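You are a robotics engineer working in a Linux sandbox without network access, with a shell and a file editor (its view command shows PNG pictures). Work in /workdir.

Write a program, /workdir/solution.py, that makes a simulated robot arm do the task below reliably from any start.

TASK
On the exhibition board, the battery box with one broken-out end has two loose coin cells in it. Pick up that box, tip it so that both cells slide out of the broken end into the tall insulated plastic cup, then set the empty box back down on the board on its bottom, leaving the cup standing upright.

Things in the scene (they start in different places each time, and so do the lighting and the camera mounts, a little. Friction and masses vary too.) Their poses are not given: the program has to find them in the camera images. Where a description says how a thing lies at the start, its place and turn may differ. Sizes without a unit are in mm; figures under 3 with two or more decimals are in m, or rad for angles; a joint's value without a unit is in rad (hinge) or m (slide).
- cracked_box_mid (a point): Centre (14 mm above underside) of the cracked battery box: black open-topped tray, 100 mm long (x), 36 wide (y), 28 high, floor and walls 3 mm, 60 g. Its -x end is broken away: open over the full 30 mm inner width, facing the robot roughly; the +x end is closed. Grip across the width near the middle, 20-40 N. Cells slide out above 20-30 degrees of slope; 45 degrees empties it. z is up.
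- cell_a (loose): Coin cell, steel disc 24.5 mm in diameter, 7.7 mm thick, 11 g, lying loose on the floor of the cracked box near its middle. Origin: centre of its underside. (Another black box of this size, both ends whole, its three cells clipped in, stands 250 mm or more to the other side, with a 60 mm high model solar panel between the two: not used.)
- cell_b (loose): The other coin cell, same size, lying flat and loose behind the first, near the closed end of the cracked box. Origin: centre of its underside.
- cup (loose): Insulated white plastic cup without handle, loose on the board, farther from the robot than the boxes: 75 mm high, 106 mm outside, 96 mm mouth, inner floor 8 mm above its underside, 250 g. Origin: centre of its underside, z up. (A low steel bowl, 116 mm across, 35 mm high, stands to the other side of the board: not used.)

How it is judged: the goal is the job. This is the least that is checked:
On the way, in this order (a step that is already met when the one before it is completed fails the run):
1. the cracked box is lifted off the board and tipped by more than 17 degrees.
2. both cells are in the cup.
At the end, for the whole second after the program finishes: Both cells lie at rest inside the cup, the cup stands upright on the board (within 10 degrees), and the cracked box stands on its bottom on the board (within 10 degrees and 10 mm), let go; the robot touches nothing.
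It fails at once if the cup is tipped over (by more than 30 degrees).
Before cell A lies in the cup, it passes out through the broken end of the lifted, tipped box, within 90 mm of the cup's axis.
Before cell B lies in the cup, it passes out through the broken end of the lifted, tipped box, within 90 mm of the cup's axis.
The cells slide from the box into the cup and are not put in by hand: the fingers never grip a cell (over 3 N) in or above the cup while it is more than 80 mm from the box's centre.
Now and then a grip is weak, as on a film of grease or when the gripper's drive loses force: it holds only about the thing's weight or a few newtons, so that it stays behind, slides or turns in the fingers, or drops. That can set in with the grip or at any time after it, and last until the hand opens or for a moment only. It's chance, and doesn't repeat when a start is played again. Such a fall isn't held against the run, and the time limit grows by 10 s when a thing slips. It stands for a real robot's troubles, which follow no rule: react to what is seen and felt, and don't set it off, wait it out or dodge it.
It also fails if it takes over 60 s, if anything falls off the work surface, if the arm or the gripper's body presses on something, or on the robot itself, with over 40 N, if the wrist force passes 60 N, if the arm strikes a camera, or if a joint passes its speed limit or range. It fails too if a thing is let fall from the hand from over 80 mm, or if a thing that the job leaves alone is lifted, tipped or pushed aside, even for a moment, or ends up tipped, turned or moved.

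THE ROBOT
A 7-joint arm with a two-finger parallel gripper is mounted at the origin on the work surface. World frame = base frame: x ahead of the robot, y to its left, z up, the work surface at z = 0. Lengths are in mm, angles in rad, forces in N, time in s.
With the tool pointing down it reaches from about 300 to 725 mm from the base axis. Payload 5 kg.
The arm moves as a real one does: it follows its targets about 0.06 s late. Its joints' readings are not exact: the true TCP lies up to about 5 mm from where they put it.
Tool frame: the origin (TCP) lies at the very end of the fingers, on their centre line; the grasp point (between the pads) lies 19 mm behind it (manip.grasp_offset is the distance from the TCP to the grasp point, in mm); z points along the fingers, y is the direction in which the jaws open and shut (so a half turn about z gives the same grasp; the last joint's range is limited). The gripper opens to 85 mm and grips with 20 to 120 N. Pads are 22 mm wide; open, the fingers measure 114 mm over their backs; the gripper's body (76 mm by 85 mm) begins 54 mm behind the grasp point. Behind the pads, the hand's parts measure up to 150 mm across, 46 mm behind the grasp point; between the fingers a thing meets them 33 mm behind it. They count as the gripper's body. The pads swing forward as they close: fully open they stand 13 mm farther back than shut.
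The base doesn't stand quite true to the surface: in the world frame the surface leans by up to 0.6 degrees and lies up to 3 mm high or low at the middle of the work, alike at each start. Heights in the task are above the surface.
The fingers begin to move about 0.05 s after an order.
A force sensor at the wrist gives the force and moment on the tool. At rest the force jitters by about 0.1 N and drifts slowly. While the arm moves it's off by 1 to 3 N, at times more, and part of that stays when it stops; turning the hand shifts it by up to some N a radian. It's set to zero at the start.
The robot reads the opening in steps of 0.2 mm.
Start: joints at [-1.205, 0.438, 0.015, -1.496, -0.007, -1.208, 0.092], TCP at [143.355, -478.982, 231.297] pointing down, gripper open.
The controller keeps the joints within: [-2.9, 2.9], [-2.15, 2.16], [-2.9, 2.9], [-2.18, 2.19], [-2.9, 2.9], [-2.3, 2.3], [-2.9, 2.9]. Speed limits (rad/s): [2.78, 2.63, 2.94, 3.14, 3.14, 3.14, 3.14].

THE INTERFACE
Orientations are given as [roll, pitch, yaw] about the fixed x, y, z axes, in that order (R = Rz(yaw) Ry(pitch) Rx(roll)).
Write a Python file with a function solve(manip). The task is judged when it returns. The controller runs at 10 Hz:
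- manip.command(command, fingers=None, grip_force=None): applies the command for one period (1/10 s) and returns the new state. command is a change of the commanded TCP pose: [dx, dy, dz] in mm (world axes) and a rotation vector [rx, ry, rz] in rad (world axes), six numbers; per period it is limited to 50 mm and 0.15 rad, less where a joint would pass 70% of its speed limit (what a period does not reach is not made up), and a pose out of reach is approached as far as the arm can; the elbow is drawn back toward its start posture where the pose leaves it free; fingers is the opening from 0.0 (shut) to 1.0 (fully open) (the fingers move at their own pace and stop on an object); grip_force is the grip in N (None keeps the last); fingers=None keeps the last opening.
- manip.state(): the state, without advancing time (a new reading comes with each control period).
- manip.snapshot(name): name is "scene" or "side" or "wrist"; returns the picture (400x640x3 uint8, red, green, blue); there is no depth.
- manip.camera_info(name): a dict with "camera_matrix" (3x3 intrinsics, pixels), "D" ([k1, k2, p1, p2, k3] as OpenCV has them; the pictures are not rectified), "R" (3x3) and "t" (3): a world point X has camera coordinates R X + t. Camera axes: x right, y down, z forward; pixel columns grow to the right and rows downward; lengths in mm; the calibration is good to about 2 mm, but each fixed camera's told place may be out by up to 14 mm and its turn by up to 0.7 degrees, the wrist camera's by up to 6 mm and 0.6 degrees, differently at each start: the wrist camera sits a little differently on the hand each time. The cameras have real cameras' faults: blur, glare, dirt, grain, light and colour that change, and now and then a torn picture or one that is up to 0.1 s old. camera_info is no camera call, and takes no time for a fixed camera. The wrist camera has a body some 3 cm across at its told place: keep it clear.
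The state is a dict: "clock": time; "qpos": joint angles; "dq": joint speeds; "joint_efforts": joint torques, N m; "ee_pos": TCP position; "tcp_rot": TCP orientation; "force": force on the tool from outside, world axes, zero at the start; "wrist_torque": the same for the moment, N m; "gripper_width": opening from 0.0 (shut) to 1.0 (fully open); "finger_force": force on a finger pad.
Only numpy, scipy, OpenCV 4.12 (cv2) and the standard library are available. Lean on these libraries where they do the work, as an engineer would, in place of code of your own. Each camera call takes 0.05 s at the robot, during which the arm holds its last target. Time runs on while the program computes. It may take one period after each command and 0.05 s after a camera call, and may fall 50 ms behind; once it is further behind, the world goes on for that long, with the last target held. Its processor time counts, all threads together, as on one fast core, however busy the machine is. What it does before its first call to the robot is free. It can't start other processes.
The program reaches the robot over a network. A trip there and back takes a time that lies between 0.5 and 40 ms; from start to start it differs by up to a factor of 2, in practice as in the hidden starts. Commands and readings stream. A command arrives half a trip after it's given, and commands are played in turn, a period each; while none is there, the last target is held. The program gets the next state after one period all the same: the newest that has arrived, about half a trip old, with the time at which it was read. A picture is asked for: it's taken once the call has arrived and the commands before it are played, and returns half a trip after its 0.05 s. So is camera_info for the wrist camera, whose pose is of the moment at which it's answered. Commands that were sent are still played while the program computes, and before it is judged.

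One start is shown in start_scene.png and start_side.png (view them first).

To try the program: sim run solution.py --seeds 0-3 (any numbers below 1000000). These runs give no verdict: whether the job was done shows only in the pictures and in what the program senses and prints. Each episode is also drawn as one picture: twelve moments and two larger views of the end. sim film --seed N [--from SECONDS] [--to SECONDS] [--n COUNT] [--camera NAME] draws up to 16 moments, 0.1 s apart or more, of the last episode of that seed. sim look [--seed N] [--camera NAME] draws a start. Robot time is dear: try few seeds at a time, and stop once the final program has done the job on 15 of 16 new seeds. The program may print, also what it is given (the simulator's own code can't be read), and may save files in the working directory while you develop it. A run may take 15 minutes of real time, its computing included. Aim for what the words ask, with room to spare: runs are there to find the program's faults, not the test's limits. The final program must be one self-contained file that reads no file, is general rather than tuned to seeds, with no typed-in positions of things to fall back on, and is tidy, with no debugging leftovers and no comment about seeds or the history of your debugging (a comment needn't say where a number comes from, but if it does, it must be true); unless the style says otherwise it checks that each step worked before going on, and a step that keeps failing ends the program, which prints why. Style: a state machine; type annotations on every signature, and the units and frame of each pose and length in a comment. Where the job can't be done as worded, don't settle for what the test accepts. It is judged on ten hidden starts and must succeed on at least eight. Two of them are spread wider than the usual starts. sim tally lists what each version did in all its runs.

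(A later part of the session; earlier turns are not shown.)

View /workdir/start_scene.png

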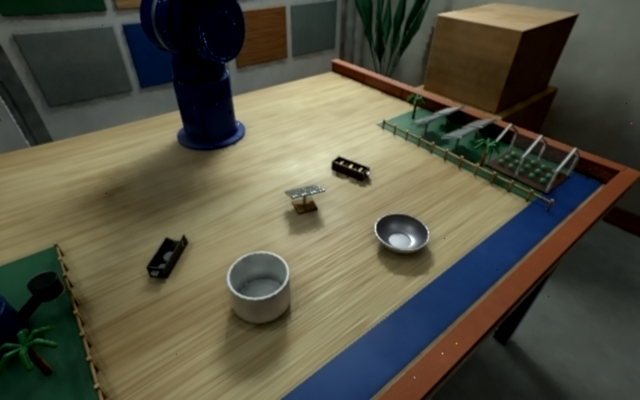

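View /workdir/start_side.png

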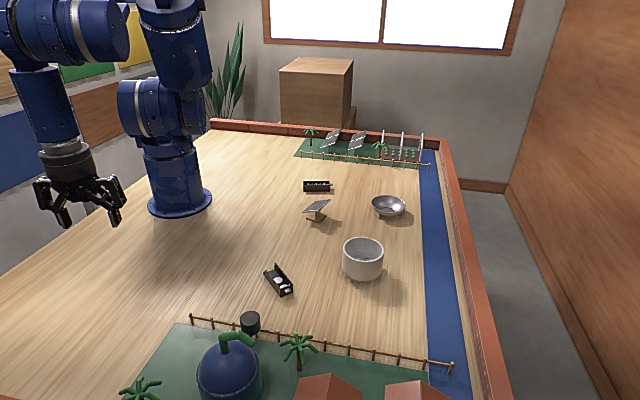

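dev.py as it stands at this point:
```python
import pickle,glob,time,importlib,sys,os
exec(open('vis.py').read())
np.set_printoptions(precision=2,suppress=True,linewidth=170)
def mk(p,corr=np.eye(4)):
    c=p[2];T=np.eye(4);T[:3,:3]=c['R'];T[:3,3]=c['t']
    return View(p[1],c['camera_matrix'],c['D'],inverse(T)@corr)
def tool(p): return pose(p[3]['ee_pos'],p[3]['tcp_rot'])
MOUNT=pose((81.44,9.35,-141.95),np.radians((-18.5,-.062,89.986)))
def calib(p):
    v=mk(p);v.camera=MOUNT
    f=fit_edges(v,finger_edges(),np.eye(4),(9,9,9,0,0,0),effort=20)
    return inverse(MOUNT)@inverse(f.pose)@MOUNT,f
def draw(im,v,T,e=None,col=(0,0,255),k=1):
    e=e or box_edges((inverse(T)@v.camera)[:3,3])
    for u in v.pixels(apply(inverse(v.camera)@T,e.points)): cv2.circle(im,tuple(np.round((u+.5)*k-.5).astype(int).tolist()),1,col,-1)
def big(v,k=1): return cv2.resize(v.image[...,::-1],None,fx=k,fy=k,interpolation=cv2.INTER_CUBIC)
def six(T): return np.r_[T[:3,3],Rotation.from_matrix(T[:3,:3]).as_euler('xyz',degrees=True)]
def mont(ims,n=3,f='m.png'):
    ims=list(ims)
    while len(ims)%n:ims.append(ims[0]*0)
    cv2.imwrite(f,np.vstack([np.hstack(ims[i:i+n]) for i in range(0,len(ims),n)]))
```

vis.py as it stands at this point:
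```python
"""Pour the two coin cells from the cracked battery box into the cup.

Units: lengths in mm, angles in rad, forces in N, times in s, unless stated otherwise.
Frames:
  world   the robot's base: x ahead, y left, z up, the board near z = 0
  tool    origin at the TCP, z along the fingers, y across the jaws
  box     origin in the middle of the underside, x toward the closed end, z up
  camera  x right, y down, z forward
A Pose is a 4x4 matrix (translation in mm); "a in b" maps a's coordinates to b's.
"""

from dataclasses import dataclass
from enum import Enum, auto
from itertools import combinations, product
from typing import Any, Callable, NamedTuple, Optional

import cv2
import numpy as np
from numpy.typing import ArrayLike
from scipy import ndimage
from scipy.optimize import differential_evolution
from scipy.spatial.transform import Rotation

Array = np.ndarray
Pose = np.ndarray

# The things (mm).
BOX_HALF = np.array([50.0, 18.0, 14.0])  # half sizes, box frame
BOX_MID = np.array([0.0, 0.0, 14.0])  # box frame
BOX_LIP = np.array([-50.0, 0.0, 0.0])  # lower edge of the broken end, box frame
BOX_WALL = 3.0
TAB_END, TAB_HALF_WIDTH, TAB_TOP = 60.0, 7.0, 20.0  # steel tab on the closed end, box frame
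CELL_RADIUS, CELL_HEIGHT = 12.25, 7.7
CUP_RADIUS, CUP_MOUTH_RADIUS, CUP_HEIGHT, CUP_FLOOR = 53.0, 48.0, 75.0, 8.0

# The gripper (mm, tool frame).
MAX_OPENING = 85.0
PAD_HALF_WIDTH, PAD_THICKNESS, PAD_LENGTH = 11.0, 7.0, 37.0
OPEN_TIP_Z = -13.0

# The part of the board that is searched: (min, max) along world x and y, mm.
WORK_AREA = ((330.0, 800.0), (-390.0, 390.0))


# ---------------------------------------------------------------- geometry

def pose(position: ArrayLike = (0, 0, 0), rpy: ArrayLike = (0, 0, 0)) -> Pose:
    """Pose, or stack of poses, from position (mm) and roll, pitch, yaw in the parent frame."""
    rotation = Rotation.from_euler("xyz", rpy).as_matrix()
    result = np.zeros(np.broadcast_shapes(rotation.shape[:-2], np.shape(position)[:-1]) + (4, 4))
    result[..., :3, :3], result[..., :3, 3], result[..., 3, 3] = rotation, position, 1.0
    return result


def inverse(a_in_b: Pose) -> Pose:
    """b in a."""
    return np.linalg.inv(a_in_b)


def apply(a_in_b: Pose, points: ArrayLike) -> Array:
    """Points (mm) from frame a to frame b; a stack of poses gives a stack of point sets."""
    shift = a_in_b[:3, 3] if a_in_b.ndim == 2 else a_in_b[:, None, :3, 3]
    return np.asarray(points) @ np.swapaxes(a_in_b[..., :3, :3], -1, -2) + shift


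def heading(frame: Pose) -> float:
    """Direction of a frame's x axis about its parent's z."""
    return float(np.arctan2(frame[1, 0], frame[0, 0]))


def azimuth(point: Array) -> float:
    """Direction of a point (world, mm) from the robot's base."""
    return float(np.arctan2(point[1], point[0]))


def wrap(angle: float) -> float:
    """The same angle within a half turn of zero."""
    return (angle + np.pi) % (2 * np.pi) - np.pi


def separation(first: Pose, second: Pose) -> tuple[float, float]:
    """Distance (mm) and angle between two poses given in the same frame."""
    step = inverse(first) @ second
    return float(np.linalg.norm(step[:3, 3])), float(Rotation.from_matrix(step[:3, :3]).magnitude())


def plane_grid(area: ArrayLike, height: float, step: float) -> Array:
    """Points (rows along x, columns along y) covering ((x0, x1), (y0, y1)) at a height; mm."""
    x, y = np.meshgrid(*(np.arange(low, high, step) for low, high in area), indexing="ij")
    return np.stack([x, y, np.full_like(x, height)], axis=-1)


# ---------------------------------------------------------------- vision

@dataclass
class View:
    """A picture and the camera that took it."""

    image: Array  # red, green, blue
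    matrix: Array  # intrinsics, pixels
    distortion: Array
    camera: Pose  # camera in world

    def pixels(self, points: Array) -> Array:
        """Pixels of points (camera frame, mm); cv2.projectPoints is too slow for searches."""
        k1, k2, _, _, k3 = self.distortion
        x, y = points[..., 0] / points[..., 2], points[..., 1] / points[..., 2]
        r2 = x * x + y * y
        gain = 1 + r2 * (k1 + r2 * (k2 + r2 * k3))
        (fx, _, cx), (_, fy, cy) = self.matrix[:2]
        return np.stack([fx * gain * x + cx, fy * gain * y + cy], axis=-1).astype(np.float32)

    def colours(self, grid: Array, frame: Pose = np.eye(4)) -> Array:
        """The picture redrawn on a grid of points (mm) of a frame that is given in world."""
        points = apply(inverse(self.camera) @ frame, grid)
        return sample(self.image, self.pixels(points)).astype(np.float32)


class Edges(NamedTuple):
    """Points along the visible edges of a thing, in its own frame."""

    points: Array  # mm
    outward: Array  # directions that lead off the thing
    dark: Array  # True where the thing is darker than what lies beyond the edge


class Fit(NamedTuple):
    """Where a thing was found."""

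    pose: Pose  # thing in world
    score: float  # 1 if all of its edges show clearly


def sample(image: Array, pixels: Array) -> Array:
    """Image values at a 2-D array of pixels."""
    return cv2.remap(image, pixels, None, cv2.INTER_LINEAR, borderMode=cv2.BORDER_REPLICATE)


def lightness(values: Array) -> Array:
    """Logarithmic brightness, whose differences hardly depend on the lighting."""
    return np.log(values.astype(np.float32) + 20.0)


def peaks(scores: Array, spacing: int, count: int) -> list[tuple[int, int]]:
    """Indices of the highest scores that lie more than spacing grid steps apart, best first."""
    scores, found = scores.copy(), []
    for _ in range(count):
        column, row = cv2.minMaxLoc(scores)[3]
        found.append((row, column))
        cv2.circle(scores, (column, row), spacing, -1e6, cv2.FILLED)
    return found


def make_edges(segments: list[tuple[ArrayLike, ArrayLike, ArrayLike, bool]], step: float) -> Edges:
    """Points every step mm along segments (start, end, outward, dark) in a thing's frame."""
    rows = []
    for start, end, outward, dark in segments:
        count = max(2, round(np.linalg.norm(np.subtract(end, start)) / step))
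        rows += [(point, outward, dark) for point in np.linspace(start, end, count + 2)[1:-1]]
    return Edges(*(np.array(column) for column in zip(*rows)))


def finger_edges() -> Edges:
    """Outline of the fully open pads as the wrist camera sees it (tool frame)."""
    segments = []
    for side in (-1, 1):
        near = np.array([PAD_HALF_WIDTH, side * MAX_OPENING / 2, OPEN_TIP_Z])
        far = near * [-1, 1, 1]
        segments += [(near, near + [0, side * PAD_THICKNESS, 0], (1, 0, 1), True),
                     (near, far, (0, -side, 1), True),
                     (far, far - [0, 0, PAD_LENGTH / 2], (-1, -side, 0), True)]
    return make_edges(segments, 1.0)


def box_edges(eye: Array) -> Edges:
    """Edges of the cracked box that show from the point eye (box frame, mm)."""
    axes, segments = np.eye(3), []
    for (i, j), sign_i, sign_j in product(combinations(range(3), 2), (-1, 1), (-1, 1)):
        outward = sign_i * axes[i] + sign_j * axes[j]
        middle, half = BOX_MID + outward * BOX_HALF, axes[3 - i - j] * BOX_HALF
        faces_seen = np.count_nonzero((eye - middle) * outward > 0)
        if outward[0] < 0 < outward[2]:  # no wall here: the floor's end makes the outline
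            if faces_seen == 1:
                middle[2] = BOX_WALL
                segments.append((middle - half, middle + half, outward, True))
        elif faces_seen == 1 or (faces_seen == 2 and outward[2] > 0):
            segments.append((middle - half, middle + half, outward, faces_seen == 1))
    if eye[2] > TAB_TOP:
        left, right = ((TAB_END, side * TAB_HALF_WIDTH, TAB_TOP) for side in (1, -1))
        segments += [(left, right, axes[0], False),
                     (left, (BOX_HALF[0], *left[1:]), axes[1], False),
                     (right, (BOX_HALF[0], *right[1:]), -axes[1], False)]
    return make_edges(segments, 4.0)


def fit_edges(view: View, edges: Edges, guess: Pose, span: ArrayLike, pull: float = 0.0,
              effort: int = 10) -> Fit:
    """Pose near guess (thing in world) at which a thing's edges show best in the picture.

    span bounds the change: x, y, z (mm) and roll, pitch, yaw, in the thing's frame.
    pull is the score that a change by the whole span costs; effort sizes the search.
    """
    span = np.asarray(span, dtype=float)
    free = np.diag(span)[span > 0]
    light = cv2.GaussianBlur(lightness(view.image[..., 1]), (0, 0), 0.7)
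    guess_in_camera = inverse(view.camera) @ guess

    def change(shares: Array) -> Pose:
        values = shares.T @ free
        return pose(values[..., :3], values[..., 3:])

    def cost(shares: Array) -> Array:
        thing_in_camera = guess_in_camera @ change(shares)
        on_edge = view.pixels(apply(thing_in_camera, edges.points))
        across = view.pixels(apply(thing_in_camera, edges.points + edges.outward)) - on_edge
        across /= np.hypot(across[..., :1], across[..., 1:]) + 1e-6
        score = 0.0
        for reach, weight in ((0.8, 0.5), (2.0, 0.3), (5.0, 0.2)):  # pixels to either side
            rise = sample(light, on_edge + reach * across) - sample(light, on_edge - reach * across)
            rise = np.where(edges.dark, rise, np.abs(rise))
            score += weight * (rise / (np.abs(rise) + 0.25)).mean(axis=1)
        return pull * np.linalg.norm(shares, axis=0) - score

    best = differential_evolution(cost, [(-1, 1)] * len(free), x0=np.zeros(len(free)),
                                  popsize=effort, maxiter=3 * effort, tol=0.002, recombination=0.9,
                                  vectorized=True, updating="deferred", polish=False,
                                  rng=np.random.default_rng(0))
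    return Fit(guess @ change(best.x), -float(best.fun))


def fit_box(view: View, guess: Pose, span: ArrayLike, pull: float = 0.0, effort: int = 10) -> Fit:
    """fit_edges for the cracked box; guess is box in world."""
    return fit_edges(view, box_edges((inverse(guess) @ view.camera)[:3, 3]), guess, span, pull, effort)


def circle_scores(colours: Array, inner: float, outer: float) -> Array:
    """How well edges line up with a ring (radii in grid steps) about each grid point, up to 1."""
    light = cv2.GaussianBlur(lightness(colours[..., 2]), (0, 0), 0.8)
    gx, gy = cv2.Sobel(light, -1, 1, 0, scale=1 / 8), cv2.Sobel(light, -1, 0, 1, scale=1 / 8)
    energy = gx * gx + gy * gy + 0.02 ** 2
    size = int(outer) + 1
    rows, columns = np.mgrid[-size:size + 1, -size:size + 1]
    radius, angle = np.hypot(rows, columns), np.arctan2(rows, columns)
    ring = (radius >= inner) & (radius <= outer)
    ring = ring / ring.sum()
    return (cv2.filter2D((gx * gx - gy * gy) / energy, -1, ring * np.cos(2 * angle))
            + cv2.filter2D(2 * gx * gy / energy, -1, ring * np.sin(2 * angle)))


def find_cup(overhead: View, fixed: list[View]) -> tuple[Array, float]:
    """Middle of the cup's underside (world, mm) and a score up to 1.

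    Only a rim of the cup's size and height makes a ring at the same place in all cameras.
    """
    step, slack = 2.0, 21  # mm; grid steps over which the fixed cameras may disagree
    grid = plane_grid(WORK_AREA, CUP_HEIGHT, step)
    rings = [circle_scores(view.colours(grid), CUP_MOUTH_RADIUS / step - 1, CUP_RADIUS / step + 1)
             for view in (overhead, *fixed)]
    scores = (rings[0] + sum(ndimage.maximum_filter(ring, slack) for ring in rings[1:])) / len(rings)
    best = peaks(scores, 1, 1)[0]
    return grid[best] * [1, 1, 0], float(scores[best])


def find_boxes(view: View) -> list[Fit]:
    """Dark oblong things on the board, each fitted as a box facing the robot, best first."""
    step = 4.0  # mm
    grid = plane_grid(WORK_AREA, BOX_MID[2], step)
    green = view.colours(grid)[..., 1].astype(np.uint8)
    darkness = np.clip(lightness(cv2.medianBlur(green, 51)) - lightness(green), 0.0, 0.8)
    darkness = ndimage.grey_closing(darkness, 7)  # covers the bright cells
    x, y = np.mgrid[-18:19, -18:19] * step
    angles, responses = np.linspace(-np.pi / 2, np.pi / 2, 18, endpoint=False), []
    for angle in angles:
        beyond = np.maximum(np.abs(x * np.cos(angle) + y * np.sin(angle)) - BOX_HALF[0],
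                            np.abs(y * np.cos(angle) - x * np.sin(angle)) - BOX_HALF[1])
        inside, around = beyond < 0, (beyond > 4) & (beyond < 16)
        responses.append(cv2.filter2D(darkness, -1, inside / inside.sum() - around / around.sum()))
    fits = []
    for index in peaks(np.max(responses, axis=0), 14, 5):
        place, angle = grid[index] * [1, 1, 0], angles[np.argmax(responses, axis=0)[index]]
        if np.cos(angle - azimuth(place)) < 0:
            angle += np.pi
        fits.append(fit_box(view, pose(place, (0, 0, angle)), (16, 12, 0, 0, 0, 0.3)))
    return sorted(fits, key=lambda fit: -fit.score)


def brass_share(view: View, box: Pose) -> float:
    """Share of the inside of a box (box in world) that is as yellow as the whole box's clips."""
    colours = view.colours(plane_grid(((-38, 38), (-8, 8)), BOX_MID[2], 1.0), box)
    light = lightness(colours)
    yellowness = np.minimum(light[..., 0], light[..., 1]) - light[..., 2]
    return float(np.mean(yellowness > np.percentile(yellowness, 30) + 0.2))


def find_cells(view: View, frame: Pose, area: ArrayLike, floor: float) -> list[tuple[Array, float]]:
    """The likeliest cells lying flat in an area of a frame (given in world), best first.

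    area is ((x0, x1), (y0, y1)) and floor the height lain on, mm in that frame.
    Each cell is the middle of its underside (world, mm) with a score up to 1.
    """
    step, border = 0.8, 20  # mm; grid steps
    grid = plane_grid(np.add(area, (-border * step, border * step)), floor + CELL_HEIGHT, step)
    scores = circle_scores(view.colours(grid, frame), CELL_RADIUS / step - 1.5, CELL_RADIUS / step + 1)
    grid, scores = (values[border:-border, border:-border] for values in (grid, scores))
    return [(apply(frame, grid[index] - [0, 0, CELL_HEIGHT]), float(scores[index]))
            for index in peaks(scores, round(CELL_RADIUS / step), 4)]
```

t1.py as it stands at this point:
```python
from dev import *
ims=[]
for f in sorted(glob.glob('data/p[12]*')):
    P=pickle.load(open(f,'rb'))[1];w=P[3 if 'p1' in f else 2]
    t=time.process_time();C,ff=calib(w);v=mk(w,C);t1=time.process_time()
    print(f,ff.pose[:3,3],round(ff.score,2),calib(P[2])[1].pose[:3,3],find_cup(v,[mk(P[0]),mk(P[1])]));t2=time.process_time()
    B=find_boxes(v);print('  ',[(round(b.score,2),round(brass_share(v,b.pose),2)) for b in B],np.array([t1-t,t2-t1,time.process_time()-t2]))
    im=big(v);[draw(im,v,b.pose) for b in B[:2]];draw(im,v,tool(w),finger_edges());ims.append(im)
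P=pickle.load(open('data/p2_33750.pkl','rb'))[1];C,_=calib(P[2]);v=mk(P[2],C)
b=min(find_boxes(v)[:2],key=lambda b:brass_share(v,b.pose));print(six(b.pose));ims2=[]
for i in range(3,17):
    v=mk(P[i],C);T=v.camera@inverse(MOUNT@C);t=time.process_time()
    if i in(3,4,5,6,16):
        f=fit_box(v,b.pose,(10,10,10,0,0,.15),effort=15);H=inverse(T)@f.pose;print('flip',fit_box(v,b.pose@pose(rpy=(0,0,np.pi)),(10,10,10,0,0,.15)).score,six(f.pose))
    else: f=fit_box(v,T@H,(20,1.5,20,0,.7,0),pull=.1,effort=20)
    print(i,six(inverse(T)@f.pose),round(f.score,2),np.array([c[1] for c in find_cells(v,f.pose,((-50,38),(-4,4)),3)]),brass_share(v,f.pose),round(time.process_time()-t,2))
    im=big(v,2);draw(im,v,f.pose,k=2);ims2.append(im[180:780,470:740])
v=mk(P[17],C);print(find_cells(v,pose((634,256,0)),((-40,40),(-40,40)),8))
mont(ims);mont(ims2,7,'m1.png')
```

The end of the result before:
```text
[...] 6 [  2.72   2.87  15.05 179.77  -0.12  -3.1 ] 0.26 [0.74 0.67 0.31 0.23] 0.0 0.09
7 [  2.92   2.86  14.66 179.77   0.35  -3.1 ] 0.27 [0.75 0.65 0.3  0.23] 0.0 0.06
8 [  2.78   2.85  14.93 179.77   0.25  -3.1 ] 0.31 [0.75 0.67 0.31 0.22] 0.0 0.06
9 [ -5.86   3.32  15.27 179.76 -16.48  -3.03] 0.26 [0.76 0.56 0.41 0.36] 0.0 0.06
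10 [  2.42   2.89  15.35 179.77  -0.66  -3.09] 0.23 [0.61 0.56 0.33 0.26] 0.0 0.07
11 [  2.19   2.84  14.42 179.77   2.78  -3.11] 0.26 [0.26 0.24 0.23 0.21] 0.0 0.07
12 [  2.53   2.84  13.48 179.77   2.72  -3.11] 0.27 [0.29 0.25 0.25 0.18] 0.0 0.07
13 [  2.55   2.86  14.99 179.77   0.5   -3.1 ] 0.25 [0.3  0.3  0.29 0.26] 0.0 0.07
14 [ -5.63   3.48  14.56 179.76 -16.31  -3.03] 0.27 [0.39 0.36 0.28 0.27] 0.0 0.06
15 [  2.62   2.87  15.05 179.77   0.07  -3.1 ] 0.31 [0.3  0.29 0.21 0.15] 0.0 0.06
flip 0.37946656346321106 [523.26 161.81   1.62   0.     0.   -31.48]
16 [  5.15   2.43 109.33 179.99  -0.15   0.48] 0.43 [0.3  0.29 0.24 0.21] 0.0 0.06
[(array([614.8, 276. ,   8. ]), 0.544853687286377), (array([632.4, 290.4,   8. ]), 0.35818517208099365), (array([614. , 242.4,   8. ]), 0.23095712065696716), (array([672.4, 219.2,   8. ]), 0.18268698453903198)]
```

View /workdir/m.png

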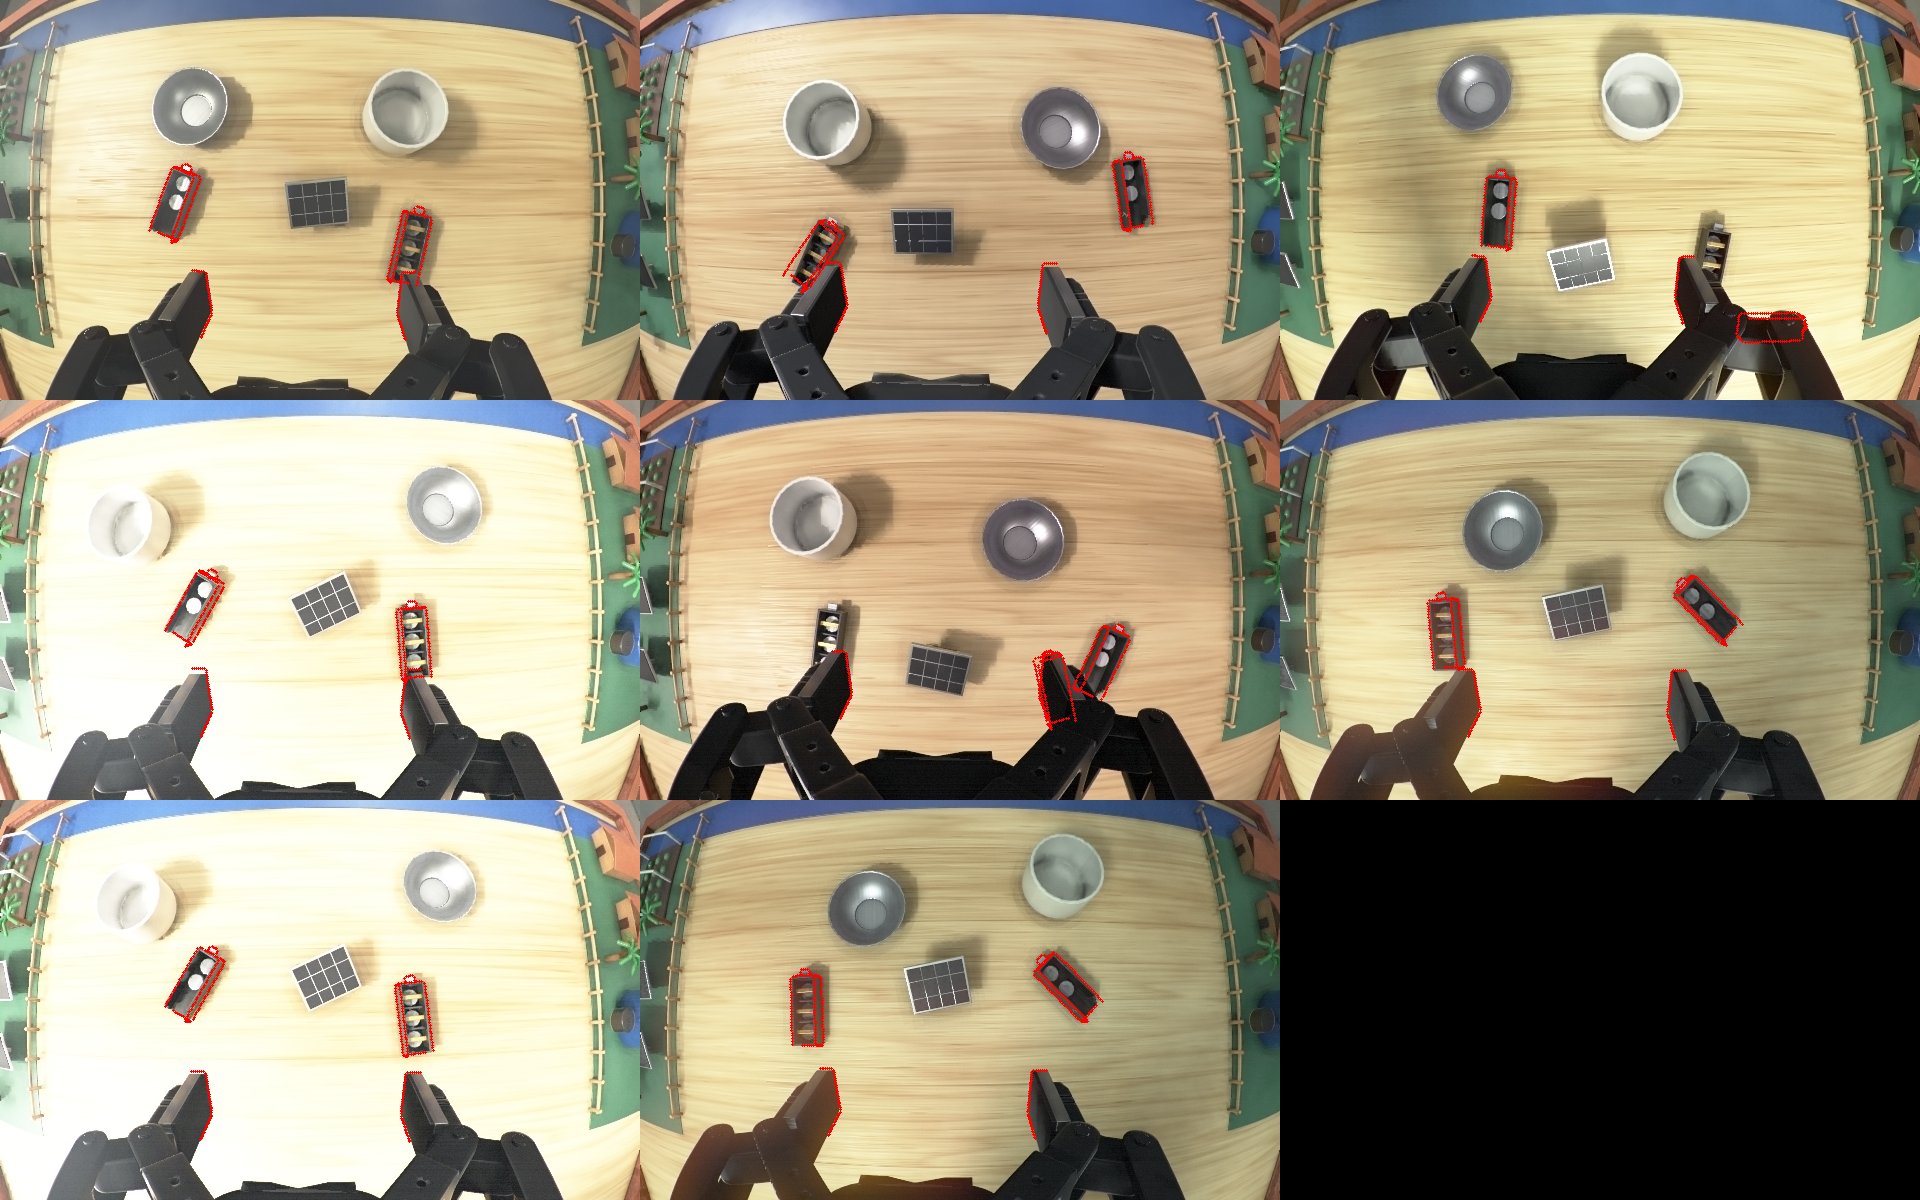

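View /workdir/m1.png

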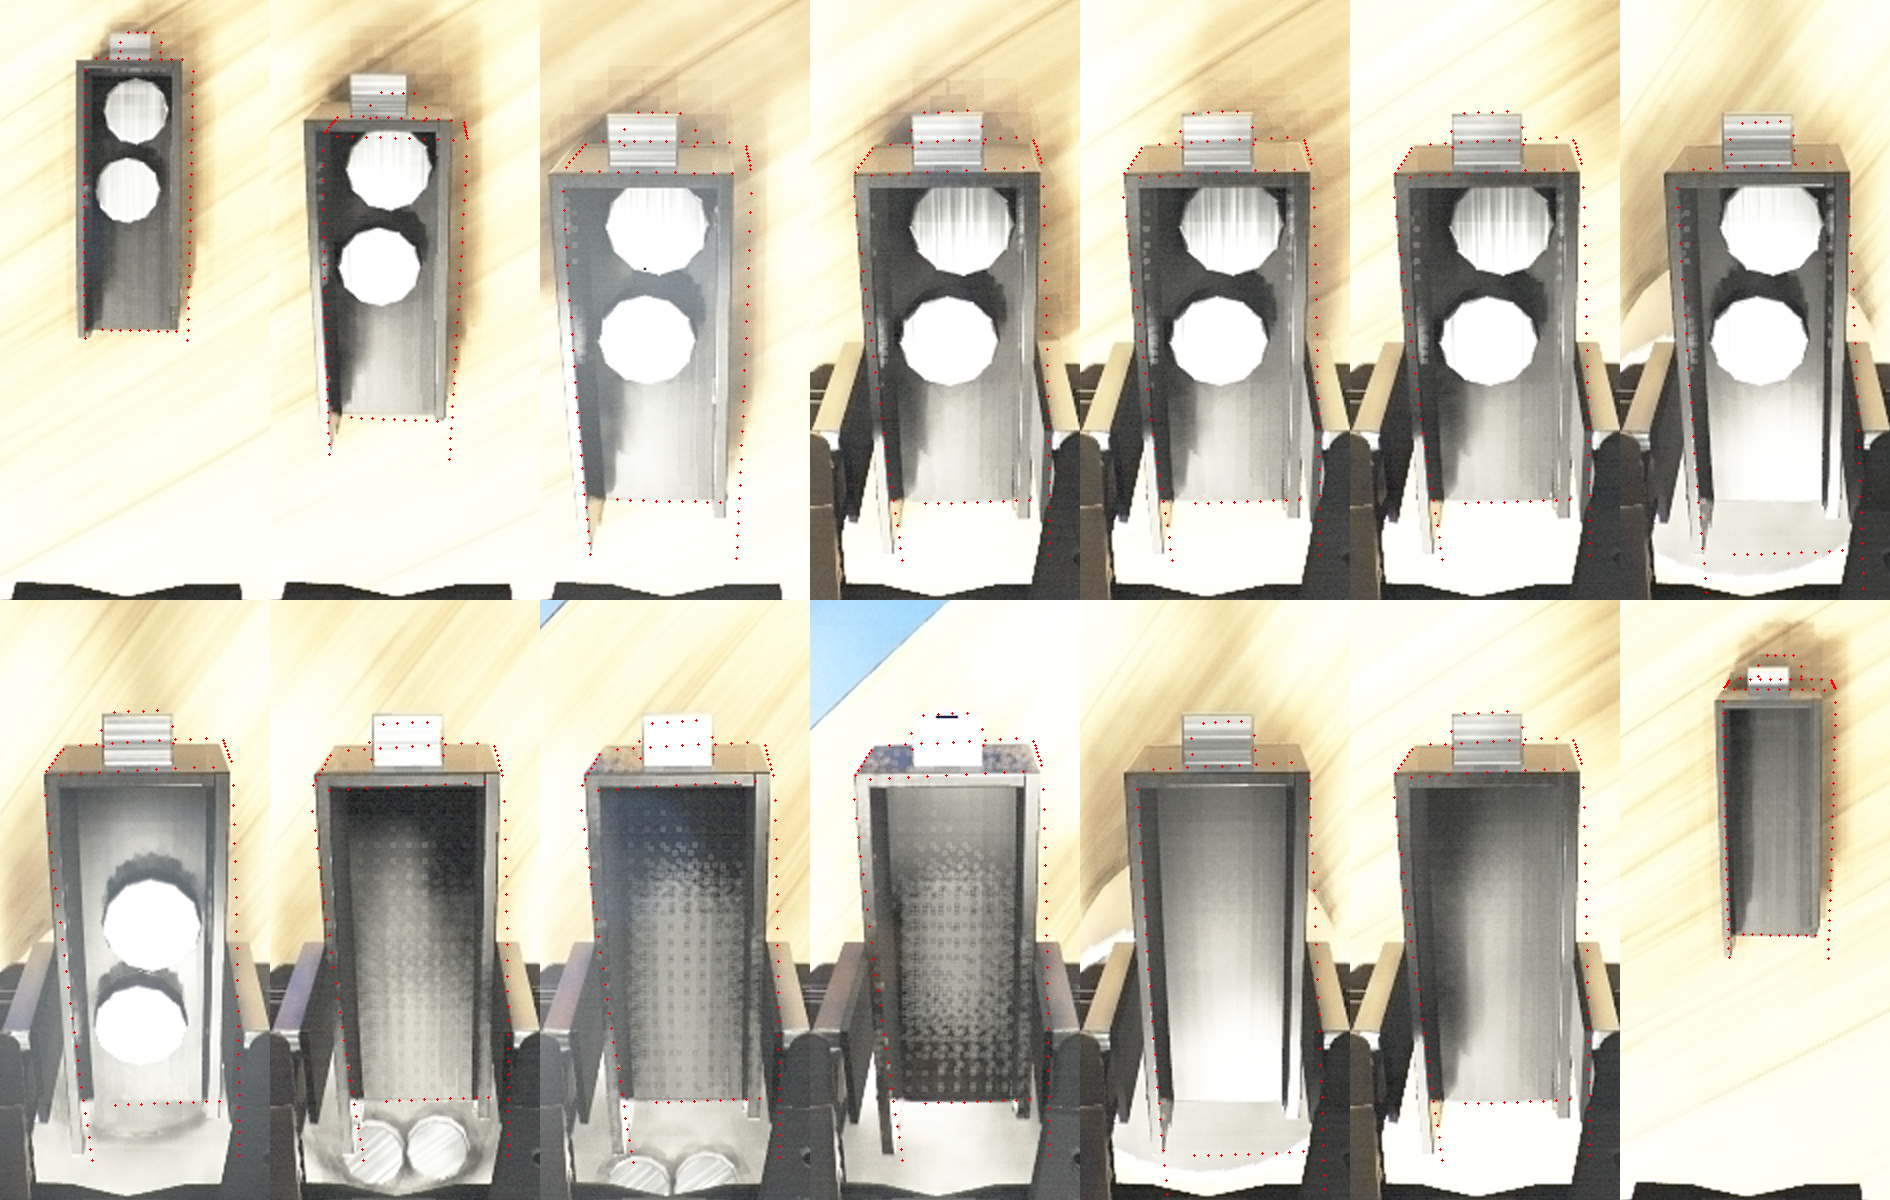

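```bash
cd /workdir; cat > t2.py <<'E'
from dev import *
from scipy.optimize import least_squares
P=pickle.load(open('data/p2_33750.pkl','rb'))[1];C,_=calib(P[2]);v=mk(P[8]);v.camera=MOUNT@C
f=lambda a:(np.array(a)-[0,713]+.5)/2.3-.5+[170,90]
uv=f([(201,912),(413,910),(222,880),(401,879),(233,1349),(245,1349),(244,1289),(386,1288),(217,928),(396,927)])
X=np.array([(50,18,28),(50,-18,28),(50,18,0),(50,-18,0),(-50,18,28),(-50,15,28),(-50,15,3),(-50,-15,3),(47,15,28),(47,-15,28)],float)
def pj(T,X):return cv2.projectPoints(apply(inverse(v.camera)@T,np.array(X,float)),np.zeros(3),np.zeros(3),v.matrix,v.distortion)[0][:,0]
r=least_squares(lambda x:(pj(pose(x[:3],x[3:]),X)-uv).ravel(),[0,0,10,np.pi,0,0]);T=pose(r.x[:3],r.x[3:]);print(six(T),r.fun)
r=least_squares(lambda x:(pj(pose(x[:3],(np.pi,0,0)),X)-uv).ravel(),[0,0,10]);T=pose(r.x,(np.pi,0,0));print(r.x,r.fun)
r=least_squares(lambda x:(pj(T,[(x[0],x[1],x[2]),(x[0],-x[1],x[2]),(50,x[1],x[2]),(50,-x[1],x[2]),(-50,-16.5,x[3])])-f([(267,844),(346,844),(267,903),(346,903),(394,1308)])).ravel(),[60,7,20,10]);print(r.x,r.fun)
print(fit_box(v,T,(.5,.5,.5,0,0,.005)).score)
mont([cv2.resize((255*(P[i][1][a:b,c:d,::-1]/255)**.7).astype('u1'),(600,1100),interpolation=cv2.INTER_CUBIC) for i,a,b,c,d in((13,140,380,240,370),(2,140,230,160,225),(17,200,390,295,410))])
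E
python3 t2.py
```

View /workdir/m.png

```text
[   0.6    -0.65   20.5  -179.86   -0.91    0.26] [ 0.29 -0.73 -0.83  0.41  1.3  -0.81 -0.48 -0.17 -0.77  2.76 -0.13  2.94  4.95 -2.7  -4.15 -1.8   1.14 -0.33 -1.2   0.36]
[ 1.33 -0.44 19.47] [-0.74 -0.11 -0.64  0.69  0.65 -1.37 -0.23 -1.04 -0.14  2.78  0.5   2.96  5.6  -3.27 -3.37 -2.49  0.25  0.33 -1.1   0.74]
[60.43  6.89 22.02 12.39] [-0.43  0.05 -0.08 -0.04  0.26 -0.02 -0.1  -0.06 -3.48  0.22]
0.3136598765850067
```

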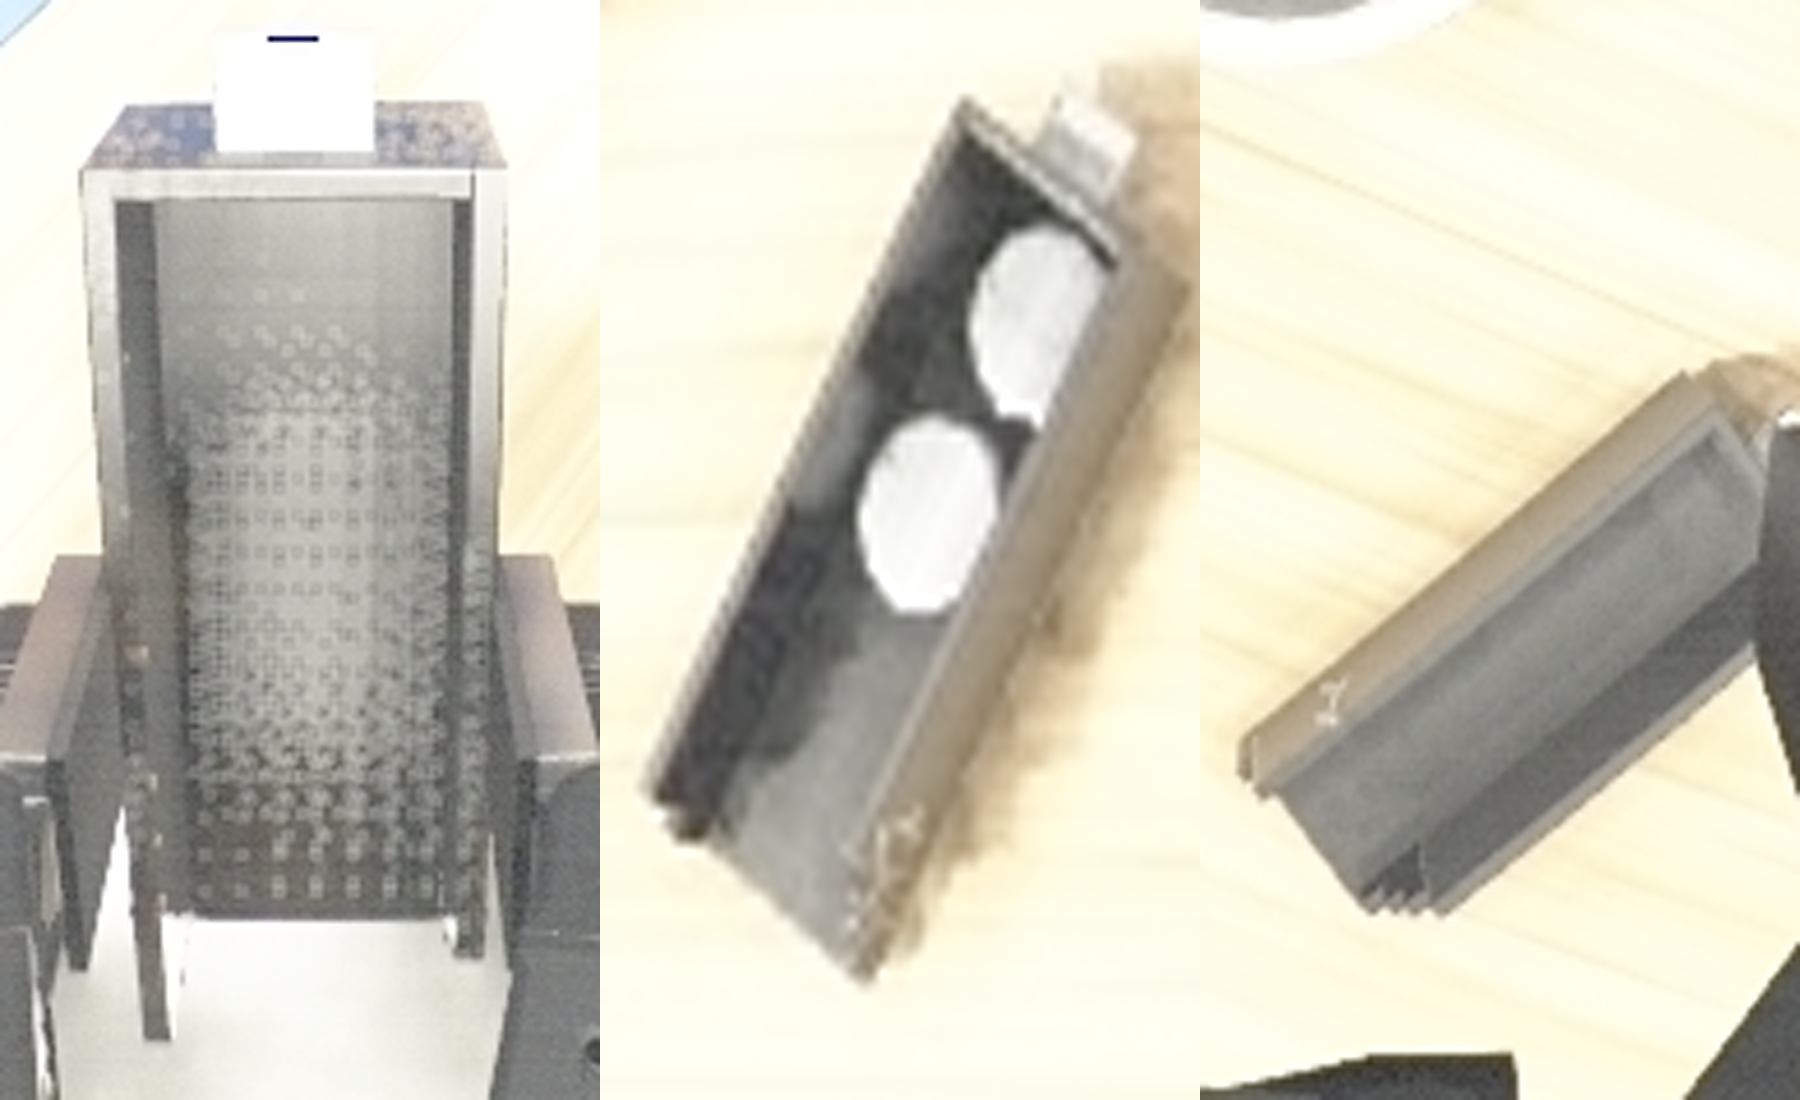

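```bash
cd /workdir; python3 - <<'E'
s=open('vis.py').read()
a=s.index('def box_edges');b=s.index('def fit_edges')
s=s[:a]+'''def box_edges(eye: Array) -> Edges:
    """Edges of the cracked box that show from the point eye (box frame, mm)."""
    axes, segments = np.eye(3), []
    for (i, j), sign_i, sign_j in product(combinations(range(3), 2), (-1, 1), (-1, 1)):
        outward = sign_i * axes[i] + sign_j * axes[j]
        middle, half = BOX_MID + outward * BOX_HALF, axes[3 - i - j] * BOX_HALF
        start, end = middle - half, middle + half
        faces_seen = np.count_nonzero((eye - middle) * outward > 0)
        if outward[0] < 0:  # at the broken end only the floor has a straight edge
            if faces_seen == 1 and outward[2] != 0:
                start[2] = end[2] = min(middle[2], BOX_WALL)
                segments.append((start, end, outward, True))
            continue
        start[0] = max(start[0], BOX_WHOLE_FROM)
        if faces_seen == 1:
            segments.append((start, end, outward, True))
        if outward[2] > 0 and eye[2] > middle[2]:  # the rim
            level = outward * [1, 1, 0]
            segments.append((start - BOX_WALL * level, end - BOX_WALL * level, level, False))
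            if faces_seen == 2:
                segments.append((start, end, level, False))
    if eye[2] > TAB_TOP:
        left, right = ((TAB_END, side * TAB_HALF_WIDTH, TAB_TOP) for side in (1, -1))
        segments += [(left, right, axes[0], False),
                     (left, (BOX_HALF[0], *left[1:]), axes[1], False),
                     (right, (BOX_HALF[0], *right[1:]), -axes[1], False)]
    return make_edges(segments)


'''+s[b:]
a=s.index('def make_edges');b=s.index('def finger_edges')
s=s[:a]+'''def make_edges(segments: list[tuple[ArrayLike, ArrayLike, ArrayLike, bool]]) -> Edges:
    """Points along segments (start, end, outward, dark; mm), denser on the short ones."""
    rows = []
    for start, end, outward, dark in segments:
        count = round(np.linalg.norm(np.subtract(end, start)) ** 0.5 * (2 if dark else 1))
        rows += [(point, outward, dark) for point in np.linspace(start, end, count + 2)[1:-1]]
    return Edges(*(np.array(column) for column in zip(*rows)))


'''+s[b:]
s=s.replace('make_edges(segments, 1.0)','make_edges(segments)').replace('60.0, 7.0, 20.0','60.0, 7.0, 22.0').replace('BOX_WALL = 3.0\n','BOX_WALL = 3.0\nBOX_WHOLE_FROM = -40.0  # box x below which the side walls are jagged\n')
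s=s.replace('((0.8, 0.5), (2.0, 0.3), (5.0, 0.2))','((0.8, 1.0), (3.0, 0.3))').replace('+ 0.25)','+ 0.6)').replace('(0, 0), 0.7)','(0, 0), 0.6)')
s=s.replace('popsize=effort, maxiter=3 * effort, tol=0.002, recombination=0.9,','popsize=2 * effort, maxiter=3 * effort, tol=0.02, recombination=0.9,')
open('vis.py','w').write(s)
E
sed -i 's/(10,10,10,0,0,.15),effort=15/(12,12,14,0,0,.12),effort=15/' t1.py; python3 t1.py
```

View /workdir/m1.png

```text
data/p1_33057.pkl [-4.9   1.93 -1.21] 0.51 [-4.06  1.89 -0.25] (array([ 650., -120.,    0.]), 0.8200667500495911)
   [(0.38, 0.0), (0.34, 0.06), (0.21, 0.0), (0.16, 0.01), (0.14, 0.0)] [0.04 0.09 0.13]
data/p1_33215.pkl [ 0.8   1.26 -3.52] 0.56 [ 0.54  1.31 -3.91] (array([634., 166.,   0.]), 0.7823140621185303)
   [(0.46, 0.0), (0.35, 0.29), (0.2, 0.12), (0.19, 0.0), (0.15, 0.0)] [0.03 0.08 0.12]
data/p1_33340.pkl [1.   1.24 3.15] 0.61 [0.66 1.21 2.98] (array([666., -62.,   0.]), 0.6702733635902405)
   [(0.45, 0.0), (0.28, 0.17), (0.26, 0.01), (0.24, 0.0), (0.23, 0.0)] [0.03 0.08 0.13]
data/p1_33750.pkl [-2.61  3.   -3.19] 0.57 [-2.73  2.98 -3.06] (array([640., 258.,   0.]), 0.6574167609214783)
   [(0.32, 0.0), (0.31, 0.17), (0.23, 0.03), (0.23, 0.0), (0.22, 0.0)] [0.03 0.07 0.12]
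data/p1_34585.pkl [4.39 2.49 1.61] 0.68 [4.32 2.44 1.73] (array([636., 190.,   0.]), 0.7498693466186523)
   [(0.42, 0.0), (0.33, 0.0), (0.32, 0.06), (0.27, 0.0), (0.27, 0.05)] [0.02 0.07 0.13]
data/p1_35601.pkl [-2.07 -2.88 -1.83] 0.5 [-2.23 -2.88 -2.13] (array([ 672., -158.,    0.]), 0.7640570998191833)
   [(0.39, 0.0), (0.37, 0.01), (0.24, 0.03), (0.24, 0.01), (0.14, 0.0)] [0.03 0.08 0.12]
data/p2_33750.pkl [-2.63  3.   -3.2 ] 0.58 [-2.63  3.   -3.2 ] (array([638., 258.,   0.]), 0.6484084725379944)
   [(0.38, 0.0), (0.36, 0.15), (0.25, 0.0), (0.22, 0.0), (0.15, 0.0)] [0.02 0.06 0.12]
data/p2_35601.pkl [-2.42 -2.85 -2.27] 0.52 [-2.42 -2.85 -2.27] (array([ 670., -158.,    0.]), 0.7474008202552795)
   [(0.41, 0.0), (0.39, 0.01), (0.22, 0.0), (0.21, 0.03), (0.2, 0.0)] [0.03 0.06 0.11]
[521.71 175.07   0.     0.     0.   -31.63]
flip 0.2748410105705261 [524.87 173.6   -7.07   0.     0.   -31.49]
3 [  7.85  -8.   112.34 179.83 -11.62   0.43] 0.36 [0.93 0.85 0.34 0.19] 0.0 0.09
flip 0.21189537644386292 [520.27 175.6  -13.1    0.     0.   -30.64]
4 [  -1.39   -8.47   61.15 -179.76    0.15   -0.15] 0.23 [0.92 0.9  0.32 0.31] 0.0 0.07
flip 0.15063068270683289 [524.22 170.21  -4.15   0.     0.   -31.54]
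5 [  1.36  -4.48  15.08 179.8   -0.11   0.48] 0.16 [0.65 0.62 0.25 0.23] 0.0 0.09
flip 0.14839695394039154 [514.1  167.21  -2.64   0.     0.   -27.59]
6 [ -5.82   3.53  12.63 179.77  -0.12  -3.47] 0.19 [0.67 0.38 0.3  0.26] 0.0 0.09
7 [ -5.38   3.5   12.49 179.77   0.75  -3.48] 0.2 [0.69 0.38 0.3  0.26] 0.0 0.06
8 [ -5.37   3.52  12.33 179.77   0.27  -3.48] 0.2 [0.68 0.38 0.31 0.27] 0.0 0.06
9 [ -5.29   3.54  14.   179.76 -12.23  -3.43] 0.2 [0.69 0.54 0.38 0.32] 0.0 0.06
10 [ -5.37   3.55  14.28 179.76 -12.36  -3.42] 0.17 [0.56 0.5  0.31 0.3 ] 0.0 0.06
11 [ -7.4    3.54  11.31 179.77   2.23  -3.48] 0.21 [0.51 0.26 0.24 0.19] 0.0 0.06
12 [ -6.15   3.69  15.37 179.77   9.13  -3.51] 0.19 [0.34 0.23 0.17 0.14] 0.0 0.09
13 [  0.99   2.69  15.78 179.77  -0.35  -3.47] 0.19 [0.32 0.29 0.28 0.27] 0.0 0.07
14 [ -6.29   3.72  13.72 179.76 -18.75  -3.4 ] 0.21 [0.39 0.36 0.27 0.27] 0.0 0.06
15 [ -5.27   3.47  12.35 179.77  -0.43  -3.47] 0.2 [0.3  0.29 0.28 0.18] 0.0 0.07
flip 0.21703481674194336 [522.19 162.48   2.31   0.     0.   -31.24]
16 [  3.89   2.4  108.64 179.99  -0.15   0.23] 0.29 [0.3  0.29 0.24 0.2 ] 0.0 0.08
[(array([613.2, 275.2,   8. ]), 0.5616738200187683), (array([631.6, 290.4,   8. ]), 0.35087016224861145), (array([613.2, 241.6,   8. ]), 0.2303464114665985), (array([671.6, 218.4,   8. ]), 0.1837022602558136)]
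```

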